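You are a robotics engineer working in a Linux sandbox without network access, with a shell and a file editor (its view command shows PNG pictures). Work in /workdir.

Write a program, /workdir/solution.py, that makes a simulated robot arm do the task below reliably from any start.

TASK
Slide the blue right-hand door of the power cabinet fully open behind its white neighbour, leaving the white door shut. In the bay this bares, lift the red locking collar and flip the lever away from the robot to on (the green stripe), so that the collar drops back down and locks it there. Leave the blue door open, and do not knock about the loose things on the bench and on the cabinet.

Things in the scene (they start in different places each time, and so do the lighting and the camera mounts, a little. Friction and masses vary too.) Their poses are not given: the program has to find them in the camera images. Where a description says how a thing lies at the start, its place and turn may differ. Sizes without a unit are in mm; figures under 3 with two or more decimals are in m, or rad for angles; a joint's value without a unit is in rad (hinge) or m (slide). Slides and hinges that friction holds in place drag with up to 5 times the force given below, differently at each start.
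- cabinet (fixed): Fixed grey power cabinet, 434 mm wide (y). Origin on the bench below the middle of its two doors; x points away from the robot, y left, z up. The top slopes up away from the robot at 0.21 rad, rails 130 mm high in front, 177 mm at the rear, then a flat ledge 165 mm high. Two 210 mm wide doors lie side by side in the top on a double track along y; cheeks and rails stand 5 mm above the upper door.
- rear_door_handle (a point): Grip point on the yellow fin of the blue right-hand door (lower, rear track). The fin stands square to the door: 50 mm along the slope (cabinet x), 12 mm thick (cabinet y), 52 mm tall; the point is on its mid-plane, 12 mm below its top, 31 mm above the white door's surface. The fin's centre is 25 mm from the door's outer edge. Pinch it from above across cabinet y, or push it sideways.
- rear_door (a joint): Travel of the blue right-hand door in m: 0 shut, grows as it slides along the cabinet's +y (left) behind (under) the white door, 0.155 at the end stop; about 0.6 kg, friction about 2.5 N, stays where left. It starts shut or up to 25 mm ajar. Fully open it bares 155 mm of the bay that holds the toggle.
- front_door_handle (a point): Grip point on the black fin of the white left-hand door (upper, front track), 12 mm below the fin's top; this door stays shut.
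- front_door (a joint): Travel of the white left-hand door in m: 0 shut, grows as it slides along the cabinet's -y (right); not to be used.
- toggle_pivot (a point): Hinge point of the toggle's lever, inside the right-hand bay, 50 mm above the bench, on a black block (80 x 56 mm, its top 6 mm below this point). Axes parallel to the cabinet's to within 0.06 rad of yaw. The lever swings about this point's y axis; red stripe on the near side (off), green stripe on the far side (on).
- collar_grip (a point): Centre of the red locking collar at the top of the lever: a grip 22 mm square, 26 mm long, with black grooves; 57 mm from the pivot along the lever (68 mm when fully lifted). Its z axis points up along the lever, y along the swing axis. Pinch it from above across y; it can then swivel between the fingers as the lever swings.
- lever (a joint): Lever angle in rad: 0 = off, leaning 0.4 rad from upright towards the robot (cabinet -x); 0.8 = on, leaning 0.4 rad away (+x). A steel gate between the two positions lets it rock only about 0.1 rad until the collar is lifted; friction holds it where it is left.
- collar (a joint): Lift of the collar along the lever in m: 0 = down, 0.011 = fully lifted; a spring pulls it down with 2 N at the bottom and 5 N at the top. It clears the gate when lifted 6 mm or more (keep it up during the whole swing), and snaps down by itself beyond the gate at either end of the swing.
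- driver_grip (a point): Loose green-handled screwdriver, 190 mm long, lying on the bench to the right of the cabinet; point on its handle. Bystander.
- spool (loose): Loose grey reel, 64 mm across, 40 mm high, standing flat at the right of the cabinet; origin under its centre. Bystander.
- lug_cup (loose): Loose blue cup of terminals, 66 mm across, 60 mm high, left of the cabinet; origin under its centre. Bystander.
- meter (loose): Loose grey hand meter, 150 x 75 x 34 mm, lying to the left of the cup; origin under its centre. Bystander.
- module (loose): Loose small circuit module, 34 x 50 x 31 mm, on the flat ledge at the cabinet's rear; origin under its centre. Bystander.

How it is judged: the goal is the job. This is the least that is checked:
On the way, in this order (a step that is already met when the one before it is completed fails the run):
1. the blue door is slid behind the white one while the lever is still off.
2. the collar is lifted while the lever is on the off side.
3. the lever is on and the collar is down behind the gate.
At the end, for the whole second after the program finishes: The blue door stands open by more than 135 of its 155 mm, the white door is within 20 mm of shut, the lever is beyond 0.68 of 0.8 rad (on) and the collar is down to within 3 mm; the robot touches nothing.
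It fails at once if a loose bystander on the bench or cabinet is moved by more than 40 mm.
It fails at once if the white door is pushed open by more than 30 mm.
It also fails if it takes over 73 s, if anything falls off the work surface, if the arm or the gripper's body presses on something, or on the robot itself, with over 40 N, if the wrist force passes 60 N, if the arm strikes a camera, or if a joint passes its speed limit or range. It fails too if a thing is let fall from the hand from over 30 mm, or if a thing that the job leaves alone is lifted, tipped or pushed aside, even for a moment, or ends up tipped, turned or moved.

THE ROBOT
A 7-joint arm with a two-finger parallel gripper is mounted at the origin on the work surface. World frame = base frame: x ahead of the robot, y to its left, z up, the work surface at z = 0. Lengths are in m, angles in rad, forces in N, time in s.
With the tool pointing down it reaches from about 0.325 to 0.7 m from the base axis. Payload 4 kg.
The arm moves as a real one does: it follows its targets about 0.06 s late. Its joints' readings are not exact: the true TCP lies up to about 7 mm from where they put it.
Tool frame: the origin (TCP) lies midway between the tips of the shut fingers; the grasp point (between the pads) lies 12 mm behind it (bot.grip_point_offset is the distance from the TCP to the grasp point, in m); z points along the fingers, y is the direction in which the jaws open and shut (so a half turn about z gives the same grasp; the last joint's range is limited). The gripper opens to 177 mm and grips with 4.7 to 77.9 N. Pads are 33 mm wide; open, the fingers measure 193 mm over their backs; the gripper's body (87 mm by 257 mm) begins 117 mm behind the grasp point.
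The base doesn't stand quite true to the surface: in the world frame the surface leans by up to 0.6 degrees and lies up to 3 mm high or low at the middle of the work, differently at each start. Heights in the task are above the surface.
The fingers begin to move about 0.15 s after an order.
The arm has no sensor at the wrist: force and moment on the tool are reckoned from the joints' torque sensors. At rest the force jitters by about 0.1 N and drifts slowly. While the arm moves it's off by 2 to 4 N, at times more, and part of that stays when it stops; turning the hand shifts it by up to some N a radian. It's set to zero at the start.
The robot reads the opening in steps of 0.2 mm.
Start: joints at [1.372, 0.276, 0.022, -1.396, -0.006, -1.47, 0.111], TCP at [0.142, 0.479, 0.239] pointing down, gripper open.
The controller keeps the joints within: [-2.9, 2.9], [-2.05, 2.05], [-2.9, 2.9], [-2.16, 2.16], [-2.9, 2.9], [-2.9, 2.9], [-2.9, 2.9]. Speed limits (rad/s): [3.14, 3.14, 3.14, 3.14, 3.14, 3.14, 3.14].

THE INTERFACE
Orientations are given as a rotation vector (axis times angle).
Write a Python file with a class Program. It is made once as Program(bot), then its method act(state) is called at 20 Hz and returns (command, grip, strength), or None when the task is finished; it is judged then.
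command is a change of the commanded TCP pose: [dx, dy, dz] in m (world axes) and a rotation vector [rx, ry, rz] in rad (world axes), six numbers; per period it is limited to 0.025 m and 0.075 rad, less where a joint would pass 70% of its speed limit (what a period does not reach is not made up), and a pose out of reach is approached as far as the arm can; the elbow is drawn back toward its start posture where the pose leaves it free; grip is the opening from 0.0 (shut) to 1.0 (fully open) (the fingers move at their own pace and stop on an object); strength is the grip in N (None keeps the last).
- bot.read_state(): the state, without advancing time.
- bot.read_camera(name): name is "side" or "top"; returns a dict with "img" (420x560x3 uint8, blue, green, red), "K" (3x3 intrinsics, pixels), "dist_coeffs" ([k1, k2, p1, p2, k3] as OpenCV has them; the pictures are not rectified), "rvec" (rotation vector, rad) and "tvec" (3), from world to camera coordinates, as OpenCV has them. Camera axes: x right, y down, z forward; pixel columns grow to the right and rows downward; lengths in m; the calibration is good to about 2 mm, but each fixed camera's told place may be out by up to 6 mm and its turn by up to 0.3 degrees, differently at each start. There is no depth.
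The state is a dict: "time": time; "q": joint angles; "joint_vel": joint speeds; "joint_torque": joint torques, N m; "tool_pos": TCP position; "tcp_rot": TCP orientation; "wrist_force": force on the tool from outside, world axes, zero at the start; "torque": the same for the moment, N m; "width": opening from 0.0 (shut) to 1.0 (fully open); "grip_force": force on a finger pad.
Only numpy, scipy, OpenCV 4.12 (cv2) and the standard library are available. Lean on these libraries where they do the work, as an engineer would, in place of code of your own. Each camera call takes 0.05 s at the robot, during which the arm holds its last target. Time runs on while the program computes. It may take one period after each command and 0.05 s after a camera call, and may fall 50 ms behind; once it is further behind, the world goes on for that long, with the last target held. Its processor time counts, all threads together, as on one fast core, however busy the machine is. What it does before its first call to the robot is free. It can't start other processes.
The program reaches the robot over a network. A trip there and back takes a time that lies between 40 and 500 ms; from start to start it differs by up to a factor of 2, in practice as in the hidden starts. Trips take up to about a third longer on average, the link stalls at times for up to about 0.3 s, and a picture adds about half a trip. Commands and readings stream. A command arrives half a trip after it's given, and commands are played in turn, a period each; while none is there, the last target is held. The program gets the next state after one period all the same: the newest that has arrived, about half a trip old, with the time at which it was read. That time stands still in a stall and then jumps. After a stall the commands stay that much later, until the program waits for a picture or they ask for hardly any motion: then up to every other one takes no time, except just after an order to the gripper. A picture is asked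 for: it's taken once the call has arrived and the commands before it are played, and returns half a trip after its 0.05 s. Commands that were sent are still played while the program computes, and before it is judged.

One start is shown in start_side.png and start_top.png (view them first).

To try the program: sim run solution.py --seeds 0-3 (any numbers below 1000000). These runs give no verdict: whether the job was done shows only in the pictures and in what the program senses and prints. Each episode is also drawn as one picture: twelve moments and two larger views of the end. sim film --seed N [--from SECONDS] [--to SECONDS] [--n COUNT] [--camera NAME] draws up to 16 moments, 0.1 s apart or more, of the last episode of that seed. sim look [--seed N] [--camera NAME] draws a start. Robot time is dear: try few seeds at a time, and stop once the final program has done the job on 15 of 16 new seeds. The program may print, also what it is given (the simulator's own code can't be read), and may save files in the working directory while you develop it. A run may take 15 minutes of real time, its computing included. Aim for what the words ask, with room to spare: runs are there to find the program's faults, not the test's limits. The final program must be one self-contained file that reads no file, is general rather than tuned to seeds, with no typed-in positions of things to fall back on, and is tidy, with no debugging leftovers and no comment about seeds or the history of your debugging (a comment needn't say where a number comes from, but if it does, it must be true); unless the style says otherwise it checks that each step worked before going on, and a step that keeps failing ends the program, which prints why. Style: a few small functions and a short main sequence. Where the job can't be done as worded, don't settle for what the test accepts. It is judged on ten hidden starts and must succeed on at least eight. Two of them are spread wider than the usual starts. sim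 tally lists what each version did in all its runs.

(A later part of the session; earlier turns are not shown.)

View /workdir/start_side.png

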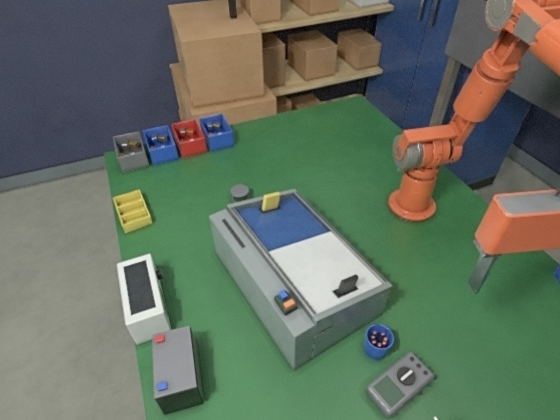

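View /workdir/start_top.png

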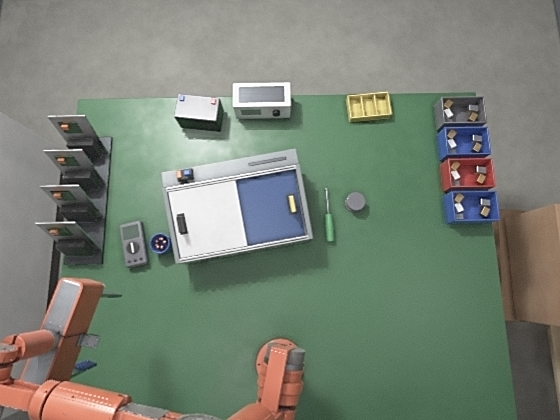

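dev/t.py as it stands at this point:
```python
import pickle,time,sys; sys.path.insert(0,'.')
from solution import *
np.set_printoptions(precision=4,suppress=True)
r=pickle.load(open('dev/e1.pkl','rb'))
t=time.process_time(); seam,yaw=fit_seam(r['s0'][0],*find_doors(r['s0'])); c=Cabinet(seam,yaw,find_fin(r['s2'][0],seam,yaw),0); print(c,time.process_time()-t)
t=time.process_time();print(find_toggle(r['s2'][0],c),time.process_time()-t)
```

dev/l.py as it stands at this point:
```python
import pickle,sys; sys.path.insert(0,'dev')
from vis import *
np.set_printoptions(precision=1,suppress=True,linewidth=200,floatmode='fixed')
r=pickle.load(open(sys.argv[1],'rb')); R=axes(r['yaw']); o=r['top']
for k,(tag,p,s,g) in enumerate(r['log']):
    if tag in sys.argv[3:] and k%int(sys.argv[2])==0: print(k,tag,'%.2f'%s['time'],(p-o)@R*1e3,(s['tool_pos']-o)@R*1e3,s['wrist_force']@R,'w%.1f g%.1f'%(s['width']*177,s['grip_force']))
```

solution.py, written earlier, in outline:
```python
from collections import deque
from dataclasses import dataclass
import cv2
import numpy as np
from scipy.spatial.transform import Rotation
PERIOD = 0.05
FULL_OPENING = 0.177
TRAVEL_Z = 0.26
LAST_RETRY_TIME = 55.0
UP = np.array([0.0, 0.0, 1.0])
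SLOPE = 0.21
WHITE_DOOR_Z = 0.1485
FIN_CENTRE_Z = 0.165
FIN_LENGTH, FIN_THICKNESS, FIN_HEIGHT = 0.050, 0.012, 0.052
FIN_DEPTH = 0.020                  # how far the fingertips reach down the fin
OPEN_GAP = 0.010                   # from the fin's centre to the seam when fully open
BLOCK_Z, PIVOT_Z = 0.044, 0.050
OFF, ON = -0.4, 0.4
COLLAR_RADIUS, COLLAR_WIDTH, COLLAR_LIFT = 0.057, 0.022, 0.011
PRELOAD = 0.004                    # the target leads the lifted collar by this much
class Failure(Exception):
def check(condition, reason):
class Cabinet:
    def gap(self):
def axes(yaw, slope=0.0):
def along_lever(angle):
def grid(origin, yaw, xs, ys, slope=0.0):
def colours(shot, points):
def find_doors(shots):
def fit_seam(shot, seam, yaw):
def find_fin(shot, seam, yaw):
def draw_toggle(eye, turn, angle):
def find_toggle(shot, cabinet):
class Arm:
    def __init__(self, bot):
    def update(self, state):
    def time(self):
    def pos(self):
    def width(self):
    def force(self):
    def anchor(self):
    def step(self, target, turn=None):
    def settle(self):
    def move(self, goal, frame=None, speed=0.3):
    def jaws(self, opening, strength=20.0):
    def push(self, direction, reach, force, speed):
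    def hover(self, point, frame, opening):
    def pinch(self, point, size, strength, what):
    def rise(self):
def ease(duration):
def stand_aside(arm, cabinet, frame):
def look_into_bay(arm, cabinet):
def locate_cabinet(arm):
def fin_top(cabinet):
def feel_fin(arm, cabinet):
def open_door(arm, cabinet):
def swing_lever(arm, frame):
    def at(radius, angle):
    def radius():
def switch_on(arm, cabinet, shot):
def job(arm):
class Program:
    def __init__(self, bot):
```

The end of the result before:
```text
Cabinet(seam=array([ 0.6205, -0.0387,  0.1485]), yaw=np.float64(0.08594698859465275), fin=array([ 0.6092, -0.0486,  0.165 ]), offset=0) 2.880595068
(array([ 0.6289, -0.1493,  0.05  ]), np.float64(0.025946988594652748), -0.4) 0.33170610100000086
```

```bash
cd /workdir; for i in 1 2; do python3 dev/t.py; done; python3 -m cProfile -s tottime dev/t.py | head -20
```

```text
Cabinet(seam=array([ 0.6205, -0.0387,  0.1485]), yaw=np.float64(0.08594698859465275), fin=array([ 0.6092, -0.0486,  0.165 ]), offset=0) 1.974975415
(array([ 0.6289, -0.1493,  0.05  ]), np.float64(0.025946988594652748), -0.4) 0.4447721149999997
Cabinet(seam=array([ 0.6205, -0.0387,  0.1485]), yaw=np.float64(0.08594698859465275), fin=array([ 0.6092, -0.0486,  0.165 ]), offset=0) 2.833494375
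(array([ 0.6289, -0.1493,  0.05  ]), np.float64(0.025946988594652748), -0.4) 1.0860533540000006
Cabinet(seam=array([ 0.6205, -0.0387,  0.1485]), yaw=np.float64(0.08594698859465275), fin=array([ 0.6092, -0.0486,  0.165 ]), offset=0) 0.8079133529999998
(array([ 0.6289, -0.1493,  0.05  ]), np.float64(0.025946988594652748), -0.4) 0.11561961399999987
         514393 function calls (499711 primitive calls) in 1.912 seconds

   Ordered by: internal time

   ncalls  tottime  percall  cumtime  percall filename:lineno(function)
        6    0.580    0.097    0.580    0.097 {projectPoints}
       82    0.353    0.004    0.353    0.004 {filter2D}
    64/61    0.069    0.001    0.074    0.001 {built-in method _imp.create_dynamic}
      363    0.058    0.000    0.058    0.000 {built-in method marshal.loads}
    64/26    0.029    0.000    0.577    0.022 {built-in method _imp.exec_dynamic}
     1854    0.027    0.000    0.043    0.000 _docscrape.py:67(read_to_condition)
      717    0.020    0.000    0.020    0.000 {method 'read' of '_io.BufferedReader' objects}
     2039    0.017    0.000    0.017    0.000 {built-in method posix.stat}
      363    0.015    0.000    0.074    0.000 <frozen importlib._bootstrap_external>:779(_compile_bytecode)
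       60    0.015    0.000    0.035    0.001 solution.py:69(grid)
      718    0.014    0.000    0.014    0.000 {built-in method _io.open_code}
 1284/111    0.014    0.000    0.030    0.000 _compiler.py:37(_compile)
  695/111    0.014    0.000    0.040    0.000 _parser.py:511(_parse)
```

```bash
cd /workdir; cat > dev/l.py <<'E'
import pickle,sys; sys.path.insert(0,'.')
from solution import *
np.set_printoptions(precision=1,suppress=True,linewidth=200,floatmode='fixed')
r=pickle.load(open(sys.argv[1],'rb')); c=r['cab']; R=axes(c['yaw']); o=np.append(c['seam'][:2],0)
n=int(sys.argv[2]); L=r['log']
for k,(tag,p,s,g) in enumerate(L):
    last=k+1==len(L) or L[k+1][0]!=tag
    if (last and len(sys.argv)==3) or (any(a in tag for a in sys.argv[3:]) and (k%n==0 or last)): print('%-42s'%tag,'%.2f'%s['time'],(p-o)@R*1e3,(s['tool_pos']-o)@R*1e3,s['wrist_force']@R,'w%.1f g%.1f'%(s['width']*177,s['grip_force']))
E
cat solution.py dev/tail.py > dev/run.py; sim run dev/run.py --seeds 0; python3 dev/l.py $(ls -t dev/r_*.pkl|head -1) 2
```

```text
seed 0: ran (45.21 s, 0.96 s of it while the program computed)
  peaks (forces smoothed over 0.04 s; joint_speed as a share of its limit): {'wrist_N': 41.27, 'joint_speed': 0.45}
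  printed:
    cab Cabinet(seam=array([ 0.5194, -0.0013,  0.1485]), yaw=np.float64(-0.35659308505094844), fin=array([ 0.4611, -0.143 ,  0.165 ]), offset=array([-0.0036, -0.0013, -0.    ]))
    toggle (array([ 0.4893, -0.1069,  0.05  ]), np.float64(-0.3365930850509484), -0.4) gap 0.0075 offset [-0.0019  0.0015  0.0024]
    toggle (array([ 0.4894, -0.1069,  0.05  ]), np.float64(-0.3165930850509484), 0.4) gap 0.0075 offset [-0.0019  0.0015  0.0024]
    Done: the blue door is open and the lever is locked on.
    /workdir/dev/r_2340062.pkl
seed 0 drawn, picture: /workdir/pics/film_4_0.png
1 run
locate_cabinet/stand_aside/move            2.34 [-260.0  219.8  260.0] [-308.6  238.5  256.8] [ 0.4  0.5 -2.9] w49.4 g0.0
feel_fin/move                              3.85 [ -26.0 -155.7  249.1] [ -51.4 -119.7  253.2] [-0.8 -1.2  0.0] w0.4 g0.0
feel_fin/hover/move                        4.29 [ -16.8 -155.7  206.1] [ -20.2 -154.0  247.0] [-0.7 -0.3  0.0] w0.4 g0.0
feel_fin/hover/settle                      4.83 [ -16.8 -155.7  206.1] [ -13.3 -153.1  210.1] [-1.4  0.3 -1.3] w0.4 g0.0
feel_fin/push                              6.78 [  -9.4 -153.3  190.9] [ -10.2 -154.7  193.7] [-3.1  0.7  1.4] w0.4 g1.8
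feel_fin/push/settle                       7.31 [  -9.4 -153.3  190.9] [ -10.0 -154.7  193.4] [-11.6   0.9  16.2] w0.4 g9.5
feel_fin/move                              7.55 [ -16.5 -155.7  204.3] [ -10.0 -154.7  193.4] [-11.3   1.1  16.3] w0.4 g9.5
feel_fin/jaws                              7.71 [ -16.5 -155.7  204.3] [ -10.6 -154.7  195.1] [ 0.5  1.9 -3.2] w0.4 g0.0
feel_fin/jaws/settle                       8.88 [ -16.5 -155.7  204.3] [ -15.1 -156.8  205.4] [-0.8  0.9 -1.6] w94.9 g0.0
feel_fin/pinch/move                        9.38 [ -10.8 -155.7  177.9] [ -15.1 -157.6  197.1] [-0.7  0.7 -2.3] w94.9 g0.0
feel_fin/pinch/settle                      9.90 [ -10.8 -155.7  177.9] [ -11.1 -157.3  177.8] [ 0.0 -2.1  0.1] w94.9 g0.0
feel_fin/pinch/jaws                        10.04 [ -10.8 -155.7  177.9] [ -11.1 -157.2  177.8] [-0.3 -2.6  0.3] w94.9 g0.0
feel_fin/pinch/jaws/settle                 10.71 [ -10.8 -155.7  177.9] [  -9.6 -156.5  177.4] [ 1.0 -0.0 -0.1] w49.8 g25.0
feel_fin/pinch/move                        10.97 [  -9.6 -156.6  177.4] [  -9.6 -156.6  177.4] [ 0.8  0.6 -0.7] w49.8 g25.0
feel_fin/jaws                              11.11 [  -9.6 -156.6  177.4] [  -9.6 -156.6  177.4] [ 0.8  1.4 -1.2] w49.8 g25.0
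feel_fin/jaws/settle                       12.18 [  -9.6 -156.6  177.4] [  -9.8 -157.0  177.0] [-0.2  0.2 -2.2] w75.1 g0.0
feel_fin/move                              12.64 [ -18.1 -155.7  217.3] [ -13.3 -158.1  183.0] [-0.9  0.9 -2.8] w75.1 g0.0
open_door/hover/move                       14.39 [ -18.1 -155.7  217.3] [ -18.4 -156.9  218.2] [ 4.1 -4.4 -0.7] w52.0 g0.0
open_door/hover/settle                     14.92 [ -18.1 -155.7  217.3] [ -18.3 -156.9  217.4] [ 4.7 -3.6 -1.6] w52.0 g0.0
open_door/pinch/move                       15.67 [  -8.7 -155.7  173.3] [ -12.1 -157.0  190.9] [ 4.3 -2.9 -1.5] w52.0 g0.0
open_door/pinch/settle                     16.20 [  -8.7 -155.7  173.3] [  -8.7 -156.0  173.0] [ 3.0 -2.0 -0.2] w52.0 g0.0
open_door/pinch/jaws                       16.34 [  -8.7 -155.7  173.3] [  -8.7 -155.9  173.0] [ 2.3 -2.5  0.4] w52.0 g0.0
open_door/pinch/jaws/settle                16.97 [  -8.7 -155.7  173.3] [  -8.7 -153.7  172.5] [ 4.3 -2.7  2.9] w11.9 g30.0
open_door/pinch/move                       17.21 [  -8.7 -153.7  172.5] [  -8.7 -153.8  172.5] [4.0 1.0 1.8] w11.9 g30.1
open_door/move                             19.17 [ -8.7 -18.6 172.5] [-10.4 -35.4 172.8] [-5.9 -7.4 10.7] w12.3 g30.5
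open_door/settle                           19.70 [ -8.7 -18.6 172.5] [-10.5 -25.0 172.8] [-2.9 -7.2 10.8] w12.3 g30.4
open_door/push                             21.99 [ -8.7   9.0 172.5] [-10.7  -6.7 172.8] [ -8.6 -14.4  13.6] w12.3 g30.4
open_door/push/settle                      22.52 [ -8.7   9.0 172.5] [-10.7  -6.7 172.7] [ -9.3 -18.6  15.2] w12.5 g30.4
open_door/move                             22.82 [-10.7  -6.7 172.7] [-10.7  -6.7 172.7] [ -9.4 -17.4  15.0] w12.5 g30.4
open_door/settle                           23.33 [-10.7  -6.7 172.7] [-10.7  -6.7 172.9] [ 2.0 -6.8  5.5] w12.1 g29.8
open_door/jaws                             23.49 [-10.7  -6.7 172.7] [-10.7  -6.7 172.9] [ 2.1 -6.5  5.5] w12.1 g29.8
open_door/jaws/settle                      24.10 [-10.7  -6.7 172.7] [-10.8  -6.3 172.6] [ 4.8 -3.7 -2.6] w31.9 g0.0
open_door/look_into_bay/rise/move          24.70 [-10.7  -6.7 260.0] [-11.8  -8.0 209.4] [ 3.0 -3.7 -2.2] w31.9 g0.0
open_door/look_into_bay/stand_aside/move   25.90 [-260.0  219.8  260.0] [-219.7  182.7  260.7] [ 4.8 -3.2 -3.1] w31.9 g0.0
switch_on/move                             27.79 [ -15.8 -109.2  260.0] [-85.8 -14.3 259.8] [ 2.8 -3.1 -0.6] w46.1 g0.0
switch_on/hover/move                       28.50 [ -15.8 -109.2  138.4] [ -14.7 -107.6  237.0] [ 3.1 -3.5  1.0] w46.1 g0.0
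switch_on/hover/settle                     29.75 [ -15.8 -109.2  138.4] [ -16.1 -109.3  136.9] [ 4.3 -2.5 -2.3] w46.1 g0.0
switch_on/pinch/move                       30.50 [ -15.8 -109.2   93.4] [ -15.6 -109.4  123.1] [ 4.3 -2.6  1.0] w46.1 g0.0
switch_on/pinch/settle                     31.15 [ -15.8 -109.2   93.4] [ -15.5 -109.4   94.6] [ 4.0 -4.4  0.0] w46.1 g0.0
switch_on/pinch/jaws                       31.30 [ -15.8 -109.2   93.4] [ -15.4 -109.4   94.6] [ 4.4 -4.2 -0.7] w46.1 g0.0
switch_on/pinch/jaws/settle                31.88 [ -15.8 -109.2   93.4] [ -15.9 -107.0   93.9] [3.5 0.7 2.4] w22.0 g24.9
switch_on/pinch/move                       32.12 [ -15.9 -107.0   94.0] [ -15.9 -107.1   94.0] [3.9 1.7 1.5] w22.0 g24.9
switch_on/swing_lever/move                 32.92 [ -21.7 -107.2  107.8] [ -20.0 -107.2  103.7] [ 4.4 -0.4 -5.8] w22.0 g24.9
switch_on/swing_lever/settle               33.44 [ -21.7 -107.2  107.8] [ -20.3 -107.0  104.9] [ 14.0   0.5 -30.3] w22.0 g24.9
switch_on/swing_lever                      35.98 [  34.4 -106.1  107.8] [  29.9 -105.8  112.7] [-4.3  1.8 -4.8] w21.8 g25.0
switch_on/swing_lever/settle               36.51 [  34.4 -106.1  107.8] [  32.1 -105.7  112.1] [-3.8  3.1 -6.0] w21.8 g25.0
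switch_on/swing_lever/push                 37.56 [  44.0 -105.9  103.7] [  37.7 -105.6  109.8] [-7.1  1.1 -0.4] w21.8 g25.0
switch_on/swing_lever/push/settle          38.08 [  44.0 -105.9  103.7] [  37.7 -105.6  108.1] [-12.9   1.1   2.2] w21.8 g25.0
switch_on/swing_lever/move                 38.87 [  38.2 -106.0   89.9] [  35.2 -105.8  101.8] [-12.9   4.7   3.1] w21.8 g25.0
switch_on/swing_lever/settle               39.39 [  38.2 -106.0   89.9] [  35.0 -105.8   99.0] [-16.6   7.1  19.7] w21.8 g25.0
switch_on/swing_lever/move                 39.65 [  35.1 -105.8   99.0] [  35.1 -105.8   99.0] [-16.7   7.0  19.8] w21.8 g25.0
switch_on/jaws                             39.80 [  35.1 -105.8   99.0] [  34.9 -105.8   99.4] [-14.3   6.2   6.7] w21.8 g25.0
switch_on/jaws/settle                      40.87 [  35.1 -105.8   99.0] [  35.7 -106.3  100.8] [ 1.9 -2.2 -0.2] w46.1 g0.0
switch_on/look_into_bay/rise/move          41.71 [  35.1 -105.8  260.0] [  34.4 -104.3  210.2] [ 3.4 -2.4 -2.6] w46.1 g0.0
switch_on/look_into_bay/stand_aside/move   43.22 [-260.0  219.8  260.0] [-230.6  185.3  262.4] [ 2.6 -2.7 -1.0] w46.1 g0.0
                                           43.27 [-260.0  219.8  260.0] [-239.3  195.2  262.5] [ 3.6 -2.3 -1.0] w46.1 g0.0
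```

View /workdir/pics/film_4_0.png

```bash
cd /workdir; python3 dev/l.py $(ls -t dev/r_*.pkl|head -1) 1 swing_lever | cut -c 20-;  python3 dev/l.py $(ls -t dev/r_*.pkl|head -1) 2 feel_fin/push feel_fin/hover switch_on/hover switch_on/pinch
```

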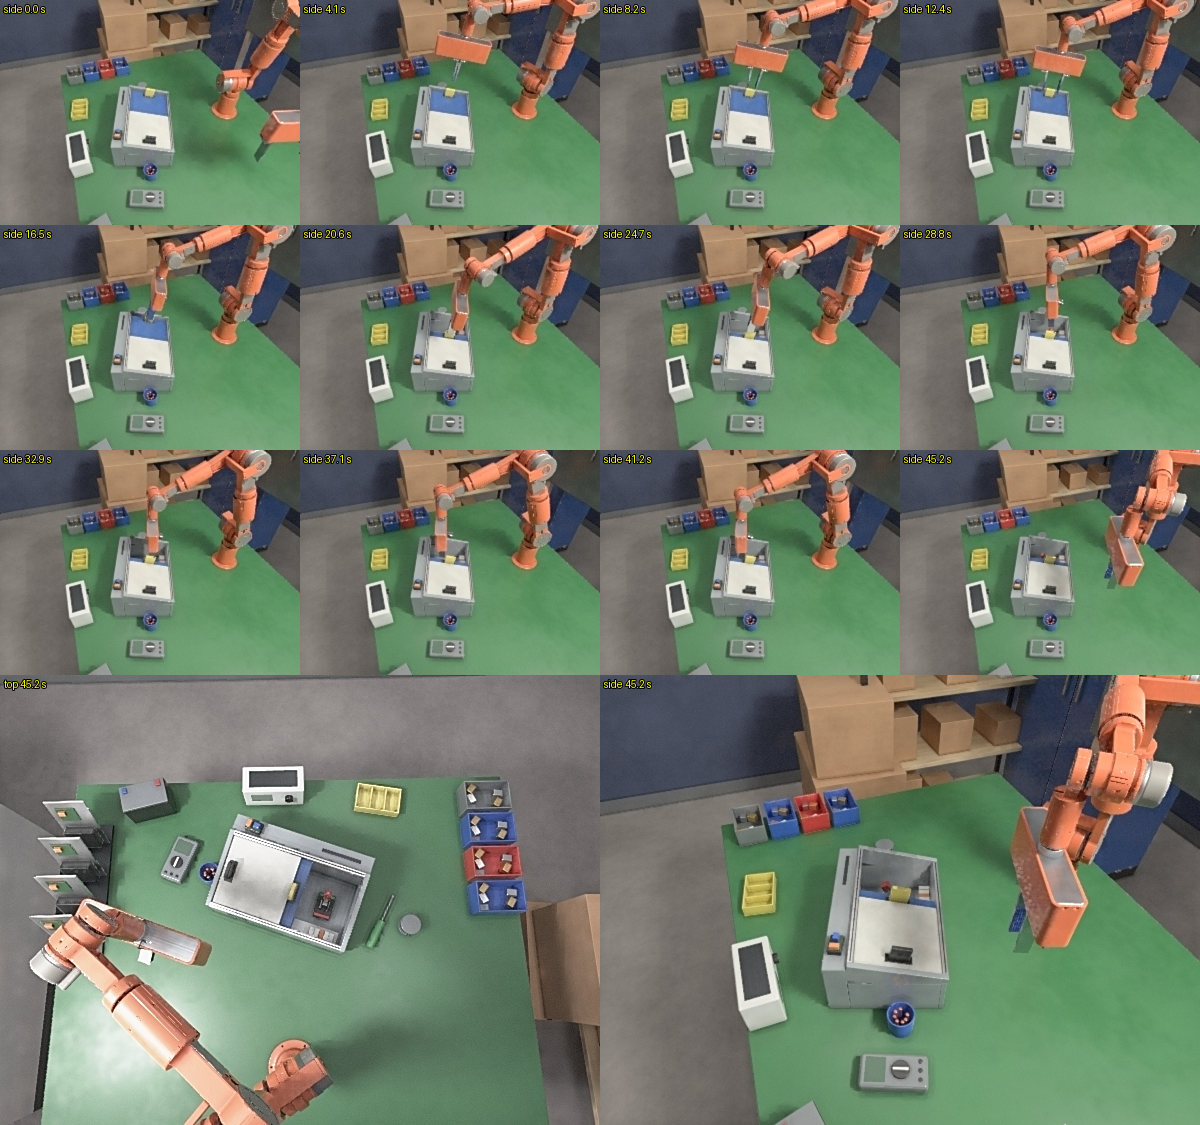

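```text
er/move                 32.17 [ -16.0 -107.0   94.1] [ -15.9 -107.1   94.0] [3.7 1.5 1.6] w22.0 g24.9
er/move                 32.22 [ -16.1 -107.0   94.5] [ -15.9 -107.1   94.0] [3.6 1.6 0.9] w22.0 g24.9
er/move                 32.27 [ -16.4 -107.1   95.1] [ -15.9 -107.1   94.0] [4.0 1.1 0.0] w22.0 g24.9
er/move                 32.33 [ -16.8 -107.1   96.0] [ -15.9 -107.0   94.1] [ 3.3  0.5 -2.0] w22.0 g24.9
er/move                 32.38 [ -17.2 -107.1   97.0] [ -15.9 -106.9   94.1] [ 3.3  0.4 -2.6] w22.0 g24.9
er/move                 32.42 [ -17.7 -107.1   98.2] [ -15.9 -106.9   94.1] [ 3.3  0.9 -3.4] w22.0 g24.9
er/move                 32.48 [ -18.2 -107.1   99.5] [ -15.9 -106.9   94.3] [ 3.0 -0.1 -4.4] w22.0 g24.9
er/move                 32.52 [ -18.8 -107.1  100.9] [ -16.1 -107.0   94.7] [ 2.8 -0.4 -4.7] w22.0 g24.9
er/move                 32.58 [ -19.4 -107.1  102.2] [ -16.4 -107.0   95.5] [ 4.0 -0.9 -5.0] w22.0 g24.9
er/move                 32.62 [ -19.9 -107.2  103.5] [ -16.8 -107.0   96.4] [ 3.7 -1.9 -3.8] w22.0 g24.9
er/move                 32.67 [ -20.4 -107.2  104.7] [ -17.1 -107.0   97.2] [ 4.0 -1.5 -4.9] w22.0 g24.9
er/move                 32.73 [ -20.9 -107.2  105.8] [ -17.7 -107.1   98.6] [ 3.6  1.3 -4.0] w22.0 g24.9
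er/move                 32.77 [ -21.2 -107.2  106.6] [ -18.3 -107.1   99.8] [ 3.6 -0.0 -3.5] w22.0 g24.9
er/move                 32.82 [ -21.5 -107.2  107.3] [ -18.8 -107.1  100.9] [ 2.7 -0.2 -4.6] w22.0 g24.9
er/move                 32.87 [ -21.7 -107.2  107.7] [ -19.3 -107.2  102.2] [ 2.6  0.0 -5.6] w22.0 g24.9
er/move                 32.92 [ -21.7 -107.2  107.8] [ -20.0 -107.2  103.7] [ 4.4 -0.4 -5.8] w22.0 g24.9
er/settle               32.98 [ -21.7 -107.2  107.8] [ -20.3 -107.2  104.5] [  8.3  -0.3 -16.3] w22.0 g24.9
er/settle               33.39 [ -21.7 -107.2  107.8] [ -20.3 -107.0  104.9] [ 13.9   0.5 -30.4] w22.0 g24.9
er/settle               33.44 [ -21.7 -107.2  107.8] [ -20.3 -107.0  104.9] [ 14.0   0.5 -30.3] w22.0 g24.9
er                      33.49 [ -21.7 -107.2  107.8] [ -20.3 -107.0  104.9] [ 13.8   0.5 -30.4] w22.0 g24.9
er                      33.54 [ -21.5 -107.2  107.9] [ -20.3 -107.0  104.9] [ 13.7   0.5 -30.5] w22.0 g24.9
er                      33.59 [ -21.3 -107.2  108.0] [ -20.3 -107.0  104.9] [ 13.9   0.6 -30.5] w22.0 g24.9
er                      33.63 [ -20.9 -107.2  108.1] [ -20.3 -107.0  104.9] [ 13.5   0.5 -30.3] w22.0 g24.9
er                      33.68 [ -20.5 -107.2  108.3] [ -20.3 -107.0  104.9] [ 13.7   0.6 -30.1] w22.0 g24.9
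er                      33.74 [ -19.9 -107.2  108.5] [ -20.3 -107.0  104.9] [ 13.4   0.7 -30.0] w22.0 g24.9
er                      33.79 [ -19.3 -107.2  108.8] [ -20.3 -107.0  104.9] [ 13.5   0.6 -30.1] w22.0 g24.9
er                      33.83 [ -18.5 -107.1  109.1] [ -20.3 -107.0  104.9] [ 13.7   0.8 -29.7] w22.0 g24.9
er                      33.88 [ -17.7 -107.1  109.4] [ -20.3 -107.0  104.9] [ 13.6   0.6 -29.3] w22.0 g24.9
er                      33.94 [ -16.8 -107.1  109.7] [ -20.3 -107.0  104.9] [ 14.0   0.5 -29.7] w22.0 g24.9
er                      33.99 [ -15.7 -107.1  110.0] [ -20.3 -107.0  104.9] [ 14.2   0.1 -32.9] w22.0 g24.9
er                      34.03 [ -14.6 -107.1  110.4] [ -20.2 -107.0  105.0] [ 14.2   0.2 -35.2] w22.0 g24.9
er                      34.08 [ -13.5 -107.0  110.7] [ -20.0 -106.9  105.3] [ 14.6   0.6 -38.7] w22.0 g25.0
er                      34.13 [ -12.2 -107.0  111.1] [ -19.7 -106.9  105.5] [ 14.5  -0.1 -40.1] w22.0 g25.0
er                      34.18 [ -10.9 -107.0  111.4] [ -19.1 -106.8  106.1] [ 13.8   1.1 -39.8] w22.0 g24.9
er                      34.23 [  -9.5 -107.0  111.7] [ -18.7 -106.8  106.5] [ 12.9  -0.1 -40.4] w22.0 g24.9
er                      34.29 [  -8.0 -106.9  112.1] [ -18.2 -106.9  106.9] [ 12.3   0.6 -39.1] w22.0 g24.9
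er                      34.34 [  -6.4 -106.9  112.3] [ -17.7 -106.9  107.2] [ 12.7   0.5 -39.0] w22.0 g24.9
er                      34.38 [  -4.9 -106.9  112.6] [ -17.2 -106.9  107.4] [ 11.5  -0.4 -37.7] w22.0 g24.9
er                      34.44 [  -3.2 -106.8  112.9] [ -16.5 -106.9  107.9] [  9.4  -0.8 -35.5] w22.0 g24.9
er                      34.48 [  -1.5 -106.8  113.1] [ -15.8 -106.9  108.2] [  7.8   0.0 -33.3] w22.0 g24.9
er                      34.54 [   0.2 -106.8  113.2] [ -14.8 -106.8  108.7] [  5.6   0.7 -31.5] w22.0 g24.9
er                      34.58 [   1.9 -106.7  113.4] [ -14.0 -106.8  109.0] [  5.5   1.5 -30.8] w22.0 g24.8
er                      34.63 [   3.7 -106.7  113.4] [ -12.3 -106.8  109.8] [  3.9   1.7 -30.1] w22.0 g24.8
er                      34.69 [   5.4 -106.7  113.5] [  -9.8 -106.8  110.8] [  2.4   1.3 -27.6] w22.0 g24.8
er                      34.74 [   7.2 -106.6  113.5] [  -7.7 -106.7  111.6] [  3.1   1.2 -29.7] w22.0 g24.8
er                      34.79 [   9.0 -106.6  113.4] [  -5.9 -106.7  112.3] [  3.7   0.2 -30.2] w22.0 g24.8
er                      34.84 [  10.7 -106.6  113.4] [  -4.8 -106.7  112.7] [  1.4   0.3 -31.7] w22.0 g24.8
er                      34.89 [  12.5 -106.5  113.2] [  -2.6 -106.7  113.2] [  1.2   1.9 -28.6] w22.0 g24.8
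er                      34.94 [  14.2 -106.5  113.1] [  -0.4 -106.6  113.7] [  1.0   2.2 -27.8] w22.0 g24.9
er                      34.99 [  15.9 -106.5  112.9] [   1.2 -106.6  114.0] [ -1.4   2.8 -25.0] w22.0 g24.9
er                      35.04 [  17.5 -106.4  112.6] [   3.0 -106.6  114.3] [ -2.0   2.8 -22.3] w22.0 g24.9
er                      35.08 [  19.1 -106.4  112.3] [   4.4 -106.5  114.5] [ -0.9   0.7 -22.3] w22.0 g24.9
er                      35.13 [  20.6 -106.4  112.1] [   6.2 -106.5  114.7] [ -2.1   2.2 -21.5] w22.0 g24.9
er                      35.18 [  22.1 -106.3  111.7] [   8.0 -106.4  114.8] [ -4.5   1.4 -17.9] w22.0 g24.9
er                      35.24 [  23.5 -106.3  111.4] [  10.1 -106.4  114.9] [ -3.0   1.3 -16.1] w22.0 g24.9
er                      35.28 [  24.8 -106.3  111.1] [  11.6 -106.3  115.0] [ -4.7   0.9 -16.1] w22.0 g24.9
er                      35.34 [  26.1 -106.3  110.7] [  13.6 -106.3  114.9] [ -3.3   1.8 -14.5] w22.0 g24.9
er                      35.39 [  27.3 -106.2  110.4] [  15.3 -106.2  114.9] [ -2.5   1.2 -14.1] w21.8 g24.9
er                      35.44 [  28.4 -106.2  110.0] [  16.9 -106.2  114.8] [ -5.1   1.3 -14.3] w21.8 g24.9
er                      35.49 [  29.4 -106.2  109.7] [  18.5 -106.2  114.7] [ -3.7   0.8 -12.1] w21.8 g24.9
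er                      35.54 [  30.3 -106.2  109.4] [  20.0 -106.1  114.5] [ -4.9   0.3 -11.2] w21.8 g24.9
er                      35.59 [  31.2 -106.2  109.1] [  21.5 -106.1  114.3] [-4.8  0.1 -9.8] w21.8 g24.9
er                      35.64 [  31.9 -106.1  108.8] [  22.9 -106.0  114.1] [ -3.6   3.1 -10.7] w21.8 g24.9
er                      35.68 [  32.6 -106.1  108.5] [  24.0 -106.0  114.0] [-4.0  2.2 -9.4] w21.8 g24.9
er                      35.74 [  33.1 -106.1  108.3] [  25.4 -106.0  113.7] [-5.9  1.3 -8.5] w21.8 g25.0
er                      35.79 [  33.6 -106.1  108.1] [  26.5 -105.9  113.5] [-6.5  0.3 -7.8] w21.8 g25.0
er                      35.84 [  33.9 -106.1  108.0] [  27.5 -105.9  113.3] [-7.1  0.1 -7.5] w21.8 g25.0
er                      35.89 [  34.2 -106.1  107.9] [  28.5 -105.9  113.1] [-5.9  1.0 -6.6] w21.8 g25.0
er                      35.93 [  34.3 -106.1  107.8] [  29.1 -105.9  112.9] [-5.4  0.4 -6.3] w21.8 g25.0
er                      35.98 [  34.4 -106.1  107.8] [  29.9 -105.8  112.7] [-4.3  1.8 -4.8] w21.8 g25.0
er/settle               36.04 [  34.4 -106.1  107.8] [  30.6 -105.8  112.6] [-3.8  1.6 -4.3] w21.8 g25.0
er/settle               36.46 [  34.4 -106.1  107.8] [  32.1 -105.8  112.2] [-3.7  3.1 -5.9] w21.8 g25.0
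er/settle               36.51 [  34.4 -106.1  107.8] [  32.1 -105.7  112.1] [-3.8  3.1 -6.0] w21.8 g25.0
er/push                 36.56 [  34.8 -106.1  107.6] [  32.1 -105.8  112.1] [-3.7  3.2 -6.0] w21.8 g25.0
er/push                 36.60 [  35.3 -106.1  107.4] [  32.1 -105.8  112.2] [-3.8  3.2 -5.9] w21.8 g25.0
er/push                 36.66 [  35.7 -106.1  107.2] [  32.1 -105.8  112.1] [-3.9  3.1 -5.9] w21.8 g25.0
er/push                 36.70 [  36.2 -106.1  107.0] [  32.1 -105.8  112.1] [-4.0  3.1 -5.5] w21.8 g25.0
er/push                 36.75 [  36.7 -106.0  106.8] [  32.1 -105.7  112.1] [-4.2  2.8 -5.9] w21.8 g25.0
er/push                 36.81 [  37.1 -106.0  106.6] [  32.2 -105.8  112.1] [-3.9  2.9 -5.2] w21.8 g25.0
er/push                 36.86 [  37.6 -106.0  106.4] [  32.4 -105.7  112.0] [-4.0  3.0 -5.4] w21.8 g25.0
er/push                 36.90 [  38.0 -106.0  106.2] [  32.8 -105.7  111.9] [-3.3  3.8 -5.6] w21.8 g25.0
er/push                 36.95 [  38.5 -106.0  106.1] [  33.3 -105.7  111.8] [-3.5  3.6 -5.6] w21.8 g25.0
er/push                 37.00 [  39.0 -106.0  105.9] [  33.8 -105.7  111.6] [-4.1  2.7 -6.4] w21.8 g25.0
er/push                 37.06 [  39.4 -106.0  105.7] [  34.4 -105.7  111.4] [-3.7  2.5 -7.0] w21.8 g25.0
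er/push                 37.11 [  39.9 -106.0  105.5] [  34.9 -105.7  111.3] [-4.5  1.7 -4.3] w21.8 g25.0
er/push                 37.16 [  40.3 -106.0  105.3] [  35.4 -105.7  111.1] [-3.7  2.6 -4.4] w21.8 g25.0
er/push                 37.21 [  40.8 -106.0  105.1] [  35.9 -105.6  110.9] [-4.0  0.6 -4.2] w21.8 g25.0
er/push                 37.26 [  41.3 -106.0  104.9] [  36.3 -105.6  110.8] [-3.1  0.0 -4.1] w21.8 g25.0
er/push                 37.31 [  41.7 -105.9  104.7] [  36.8 -105.6  110.6] [-4.5 -0.0 -4.1] w21.8 g25.0
er/push                 37.36 [  42.2 -105.9  104.5] [  37.3 -105.6  110.4] [-3.6  0.2 -4.5] w21.8 g25.0
er/push                 37.41 [  42.6 -105.9  104.3] [  37.5 -105.6  110.3] [-4.5  1.0 -2.1] w21.8 g25.0
er/push                 37.46 [  43.1 -105.9  104.1] [  37.7 -105.6  110.2] [-4.4  0.5 -0.7] w21.8 g25.0
er/push                 37.51 [  43.6 -105.9  103.9] [  37.7 -105.6  110.1] [-6.1  0.5 -0.5] w21.8 g25.0
er/push                 37.56 [  44.0 -105.9  103.7] [  37.7 -105.6  109.8] [-7.1  1.1 -0.4] w21.8 g25.0
er/push/settle          37.61 [  44.0 -105.9  103.7] [  37.8 -105.6  109.5] [-7.2  0.2 -0.9] w21.8 g25.0
er/push/settle          38.02 [  44.0 -105.9  103.7] [  37.7 -105.6  108.1] [-12.9   1.0   2.3] w21.8 g25.0
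er/push/settle          38.08 [  44.0 -105.9  103.7] [  37.7 -105.6  108.1] [-12.9   1.1   2.2] w21.8 g25.0
er/move                 38.12 [  44.0 -105.9  103.6] [  37.7 -105.6  108.1] [-12.7   0.8   2.2] w21.8 g25.0
er/move                 38.17 [  43.8 -105.9  103.2] [  37.7 -105.6  108.1] [-12.6   0.8   2.2] w21.8 g25.0
er/move                 38.23 [  43.5 -105.9  102.6] [  37.7 -105.6  108.1] [-12.7   0.8   2.3] w21.8 g25.0
er/move                 38.27 [  43.2 -105.9  101.7] [  37.7 -105.6  108.1] [-12.5   1.4   2.0] w21.8 g25.0
er/move                 38.32 [  42.7 -105.9  100.6] [  37.7 -105.6  108.1] [-12.7   1.6   2.1] w21.8 g25.0
er/move                 38.38 [  42.2 -105.9   99.5] [  37.8 -105.5  108.1] [-12.6   1.3   2.5] w21.8 g25.0
er/move                 38.42 [  41.7 -105.9   98.2] [  37.8 -105.5  108.1] [-12.8   1.3   2.8] w21.8 g25.0
er/move                 38.48 [  41.1 -106.0   96.8] [  37.8 -105.6  108.1] [-12.8   1.3   2.6] w21.8 g25.0
er/move                 38.52 [  40.5 -106.0   95.5] [  37.8 -105.6  108.0] [-13.0   1.3   2.7] w21.8 g25.0
er/move                 38.58 [  40.0 -106.0   94.2] [  37.7 -105.6  108.0] [-12.1   1.3   3.0] w21.8 g25.0
er/move                 38.62 [  39.5 -106.0   93.0] [  37.5 -105.6  107.4] [-13.4   1.7   1.5] w21.8 g25.0
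er/move                 38.67 [  39.0 -106.0   91.9] [  37.0 -105.6  106.3] [-14.0   5.1   1.8] w21.8 g25.0
er/move                 38.72 [  38.7 -106.0   91.1] [  36.6 -105.6  105.4] [-12.1   3.8   2.8] w21.8 g25.0
er/move                 38.77 [  38.4 -106.0   90.4] [  36.1 -105.7  104.1] [-12.4   2.7   2.7] w21.8 g25.0
er/move                 38.83 [  38.2 -106.0   90.0] [  35.6 -105.7  102.8] [-13.1   4.7   2.9] w21.8 g25.0
er/move                 38.87 [  38.2 -106.0   89.9] [  35.2 -105.8  101.8] [-12.9   4.7   3.1] w21.8 g25.0
er/settle               38.92 [  38.2 -106.0   89.9] [  34.7 -105.8  100.6] [-12.7   6.9   3.7] w21.8 g25.0
er/settle               39.34 [  38.2 -106.0   89.9] [  35.1 -105.8   99.0] [-16.6   6.9  19.7] w21.8 g25.0
er/settle               39.39 [  38.2 -106.0   89.9] [  35.0 -105.8   99.0] [-16.6   7.1  19.7] w21.8 g25.0
er/move                 39.45 [  37.9 -106.0   90.8] [  35.1 -105.8   99.0] [-16.5   6.7  19.8] w21.8 g25.0
er/move                 39.49 [  37.1 -105.9   93.0] [  35.1 -105.8   99.0] [-16.5   6.9  19.7] w21.8 g25.0
er/move                 39.55 [  36.1 -105.9   95.8] [  35.1 -105.8   99.0] [-16.5   6.9  19.6] w21.8 g25.0
er/move                 39.60 [  35.4 -105.8   98.1] [  35.1 -105.8   99.0] [-16.6   7.1  19.7] w21.8 g25.0
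er/move                 39.65 [  35.1 -105.8   99.0] [  35.1 -105.8   99.0] [-16.7   7.0  19.8] w21.8 g25.0
feel_fin/hover/move                        3.90 [ -25.7 -155.7  247.8] [ -44.5 -130.8  252.8] [-0.7  0.0 -1.9] w0.4 g0.0
feel_fin/hover/move                        3.99 [ -23.7 -155.7  238.4] [ -34.7 -146.9  252.3] [-2.1  0.2  0.7] w0.4 g0.0
feel_fin/hover/move                        4.10 [ -20.6 -155.7  223.9] [ -28.2 -158.2  252.0] [-0.3 -0.8 -1.8] w0.4 g0.0
feel_fin/hover/move                        4.20 [ -17.9 -155.7  211.1] [ -25.0 -159.7  252.0] [-2.2  0.5 -0.8] w0.4 g0.0
feel_fin/hover/move                        4.29 [ -16.8 -155.7  206.1] [ -20.2 -154.0  247.0] [-0.7 -0.3  0.0] w0.4 g0.0
feel_fin/hover/settle                      4.78 [ -16.8 -155.7  206.1] [ -13.2 -153.0  210.3] [-1.6  0.1 -1.1] w0.4 g0.0
feel_fin/hover/settle                      4.83 [ -16.8 -155.7  206.1] [ -13.3 -153.1  210.1] [-1.4  0.3 -1.3] w0.4 g0.0
feel_fin/push                              4.88 [ -13.3 -153.3  209.5] [ -13.5 -153.3  210.0] [-1.4  0.2 -1.4] w0.4 g0.0
feel_fin/push                              4.97 [ -13.1 -153.3  208.5] [ -13.6 -153.5  209.9] [-1.7  0.3 -2.1] w0.4 g0.0
feel_fin/push                              5.08 [ -12.9 -153.3  207.5] [ -13.8 -154.8  208.8] [-0.7  0.2 -0.6] w0.4 g0.0
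feel_fin/push                              5.17 [ -12.7 -153.3  206.6] [ -13.6 -155.2  208.1] [-1.7 -1.1  0.0] w0.4 g0.0
feel_fin/push                              5.28 [ -12.5 -153.3  205.6] [ -13.4 -155.0  207.3] [-0.9 -0.9 -0.4] w0.4 g0.0
feel_fin/push                              5.38 [ -12.3 -153.3  204.6] [ -13.2 -154.9  206.7] [-1.2  0.8 -0.2] w0.4 g0.0
feel_fin/push                              5.47 [ -12.1 -153.3  203.6] [ -12.9 -154.8  206.1] [-0.8 -0.2 -0.6] w0.4 g0.0
feel_fin/push                              5.58 [ -11.9 -153.3  202.7] [ -12.7 -154.7  205.2] [-0.8 -0.4 -1.3] w0.4 g0.0
feel_fin/push                              5.68 [ -11.7 -153.3  201.7] [ -12.5 -154.6  204.3] [-0.6 -1.1 -1.4] w0.4 g0.0
feel_fin/push                              5.78 [ -11.5 -153.3  200.7] [ -12.3 -154.6  203.4] [-0.5  0.2 -1.0] w0.4 g0.0
feel_fin/push                              5.88 [ -11.3 -153.3  199.7] [ -12.1 -154.7  202.5] [-0.0  1.2 -1.5] w0.4 g0.0
feel_fin/push                              5.98 [ -11.1 -153.3  198.7] [ -11.8 -154.7  201.5] [-0.4  0.5 -0.6] w0.4 g0.0
feel_fin/push                              6.08 [ -10.8 -153.3  197.8] [ -11.7 -154.7  200.5] [-1.0  1.6 -2.0] w0.4 g0.0
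feel_fin/push                              6.17 [ -10.6 -153.3  196.8] [ -11.4 -154.7  199.6] [-0.4  1.6 -1.5] w0.4 g0.0
feel_fin/push                              6.28 [ -10.4 -153.3  195.8] [ -11.2 -154.7  198.5] [-0.1  0.8 -2.5] w0.4 g0.0
feel_fin/push                              6.38 [ -10.2 -153.3  194.8] [ -11.0 -154.7  197.6] [ 0.3  1.2 -0.8] w0.4 g0.0
feel_fin/push                              6.48 [ -10.0 -153.3  193.9] [ -10.8 -154.7  196.6] [-0.5  0.8 -0.1] w0.4 g0.0
feel_fin/push                              6.58 [  -9.8 -153.3  192.9] [ -10.6 -154.7  195.6] [-1.2  1.0 -0.6] w0.4 g0.0
feel_fin/push                              6.68 [  -9.6 -153.3  191.9] [ -10.4 -154.7  194.6] [-1.5  1.6 -0.8] w0.4 g0.0
feel_fin/push                              6.78 [  -9.4 -153.3  190.9] [ -10.2 -154.7  193.7] [-3.1  0.7  1.4] w0.4 g1.8
feel_fin/push/settle                       7.25 [  -9.4 -153.3  190.9] [ -10.0 -154.7  193.4] [-11.7   0.9  16.2] w0.4 g9.5
feel_fin/push/settle                       7.31 [  -9.4 -153.3  190.9] [ -10.0 -154.7  193.4] [-11.6   0.9  16.2] w0.4 g9.5
switch_on/hover/move                       27.85 [ -15.8 -109.2  258.5] [-71.3 -33.7 259.7] [ 1.9 -5.4  0.6] w46.1 g0.0
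switch_on/hover/move                       27.95 [ -15.8 -109.2  246.7] [-50.0 -63.6 259.7] [ 4.7 -6.9 -0.6] w46.1 g0.0
switch_on/hover/move                       28.04 [ -15.8 -109.2  225.6] [-34.7 -83.7 259.5] [ 5.5 -2.3  0.1] w46.1 g0.0
switch_on/hover/move                       28.15 [ -15.8 -109.2  199.2] [ -22.1 -101.1  259.4] [ 4.8 -3.7 -3.2] w46.1 g0.0
switch_on/hover/move                       28.24 [ -15.8 -109.2  172.8] [ -16.8 -109.3  259.5] [ 4.0 -3.7 -3.1] w46.1 g0.0
switch_on/hover/move                       28.35 [ -15.8 -109.2  151.7] [ -16.0 -110.1  258.7] [ 4.8 -2.2  1.1] w46.1 g0.0
switch_on/hover/move                       28.45 [ -15.8 -109.2  139.9] [ -14.7 -108.3  246.9] [ 3.8 -2.0 -1.9] w46.1 g0.0
switch_on/hover/move                       28.50 [ -15.8 -109.2  138.4] [ -14.7 -107.6  237.0] [ 3.1 -3.5  1.0] w46.1 g0.0
switch_on/hover/settle                     28.54 [ -15.8 -109.2  138.4] [ -14.8 -107.0  227.3] [ 3.9 -2.4 -0.2] w46.1 g0.0
switch_on/hover/settle                     29.19 [ -15.8 -109.2  138.4] [ -15.4 -108.4  138.8] [ 4.0 -4.2 -1.0] w46.1 g0.0
switch_on/hover/settle                     29.29 [ -15.8 -109.2  138.4] [ -15.6 -108.8  138.6] [ 4.1 -4.1 -1.9] w46.1 g0.0
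switch_on/hover/settle                     29.40 [ -15.8 -109.2  138.4] [ -15.8 -108.8  138.3] [ 4.0 -3.9 -2.1] w46.1 g0.0
switch_on/hover/settle                     29.50 [ -15.8 -109.2  138.4] [ -16.0 -108.7  137.8] [ 4.2 -3.9 -1.7] w46.1 g0.0
switch_on/hover/settle                     29.59 [ -15.8 -109.2  138.4] [ -16.1 -109.0  137.4] [ 2.4 -3.5 -1.9] w46.1 g0.0
switch_on/hover/settle                     29.70 [ -15.8 -109.2  138.4] [ -16.1 -109.2  137.0] [ 4.7 -3.2 -2.9] w46.1 g0.0
switch_on/hover/settle                     29.75 [ -15.8 -109.2  138.4] [ -16.1 -109.3  136.9] [ 4.3 -2.5 -2.3] w46.1 g0.0
switch_on/pinch/move                       29.80 [ -16.1 -109.3  136.4] [ -16.2 -109.3  136.9] [ 3.8 -2.2 -2.0] w46.1 g0.0
switch_on/pinch/move                       29.90 [ -16.1 -109.3  132.8] [ -16.1 -109.4  137.3] [ 2.8 -2.0 -2.1] w46.1 g0.0
switch_on/pinch/move                       30.00 [ -16.1 -109.3  126.0] [ -16.0 -109.4  137.7] [ 3.4 -2.3 -1.4] w46.1 g0.0
switch_on/pinch/move                       30.10 [ -16.0 -109.2  117.4] [ -15.8 -109.3  137.7] [ 3.7 -3.2 -0.6] w46.1 g0.0
switch_on/pinch/move                       30.15 [ -15.9 -109.2  108.4] [ -15.6 -109.3  136.8] [ 4.1 -2.0 -0.0] w46.1 g0.0
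switch_on/pinch/move                       30.15 [ -15.9 -109.2  100.6] [ -15.6 -109.3  136.8] [ 4.1 -2.0 -0.0] w46.1 g0.0
switch_on/pinch/move                       30.40 [ -15.8 -109.2   95.3] [ -16.2 -109.5  124.1] [ 4.2 -2.7 -2.5] w46.1 g0.0
switch_on/pinch/move                       30.50 [ -15.8 -109.2   93.4] [ -15.6 -109.4  123.1] [ 4.3 -2.6  1.0] w46.1 g0.0
switch_on/pinch/settle                     31.10 [ -15.8 -109.2   93.4] [ -15.4 -109.4   94.6] [ 3.3 -4.4  0.2] w46.1 g0.0
switch_on/pinch/settle                     31.15 [ -15.8 -109.2   93.4] [ -15.5 -109.4   94.6] [ 4.0 -4.4  0.0] w46.1 g0.0
switch_on/pinch/jaws                       31.20 [ -15.8 -109.2   93.4] [ -15.5 -109.4   94.6] [ 4.0 -4.2 -0.3] w46.1 g0.0
switch_on/pinch/jaws                       31.30 [ -15.8 -109.2   93.4] [ -15.4 -109.4   94.6] [ 4.4 -4.2 -0.7] w46.1 g0.0
switch_on/pinch/jaws/settle                31.77 [ -15.8 -109.2   93.4] [ -15.9 -107.1   93.9] [1.7 1.2 3.6] w22.0 g24.9
switch_on/pinch/jaws/settle                31.88 [ -15.8 -109.2   93.4] [ -15.9 -107.0   93.9] [3.5 0.7 2.4] w22.0 g24.9
switch_on/pinch/move                       31.98 [ -15.9 -108.4   93.6] [ -15.9 -107.1   94.0] [3.8 1.5 2.5] w22.0 g24.9
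switch_on/pinch/move                       32.08 [ -15.9 -107.2   93.9] [ -15.9 -107.1   94.0] [3.7 1.9 1.5] w22.0 g24.9
switch_on/pinch/move                       32.12 [ -15.9 -107.0   94.0] [ -15.9 -107.1   94.0] [3.9 1.7 1.5] w22.0 g24.9
```

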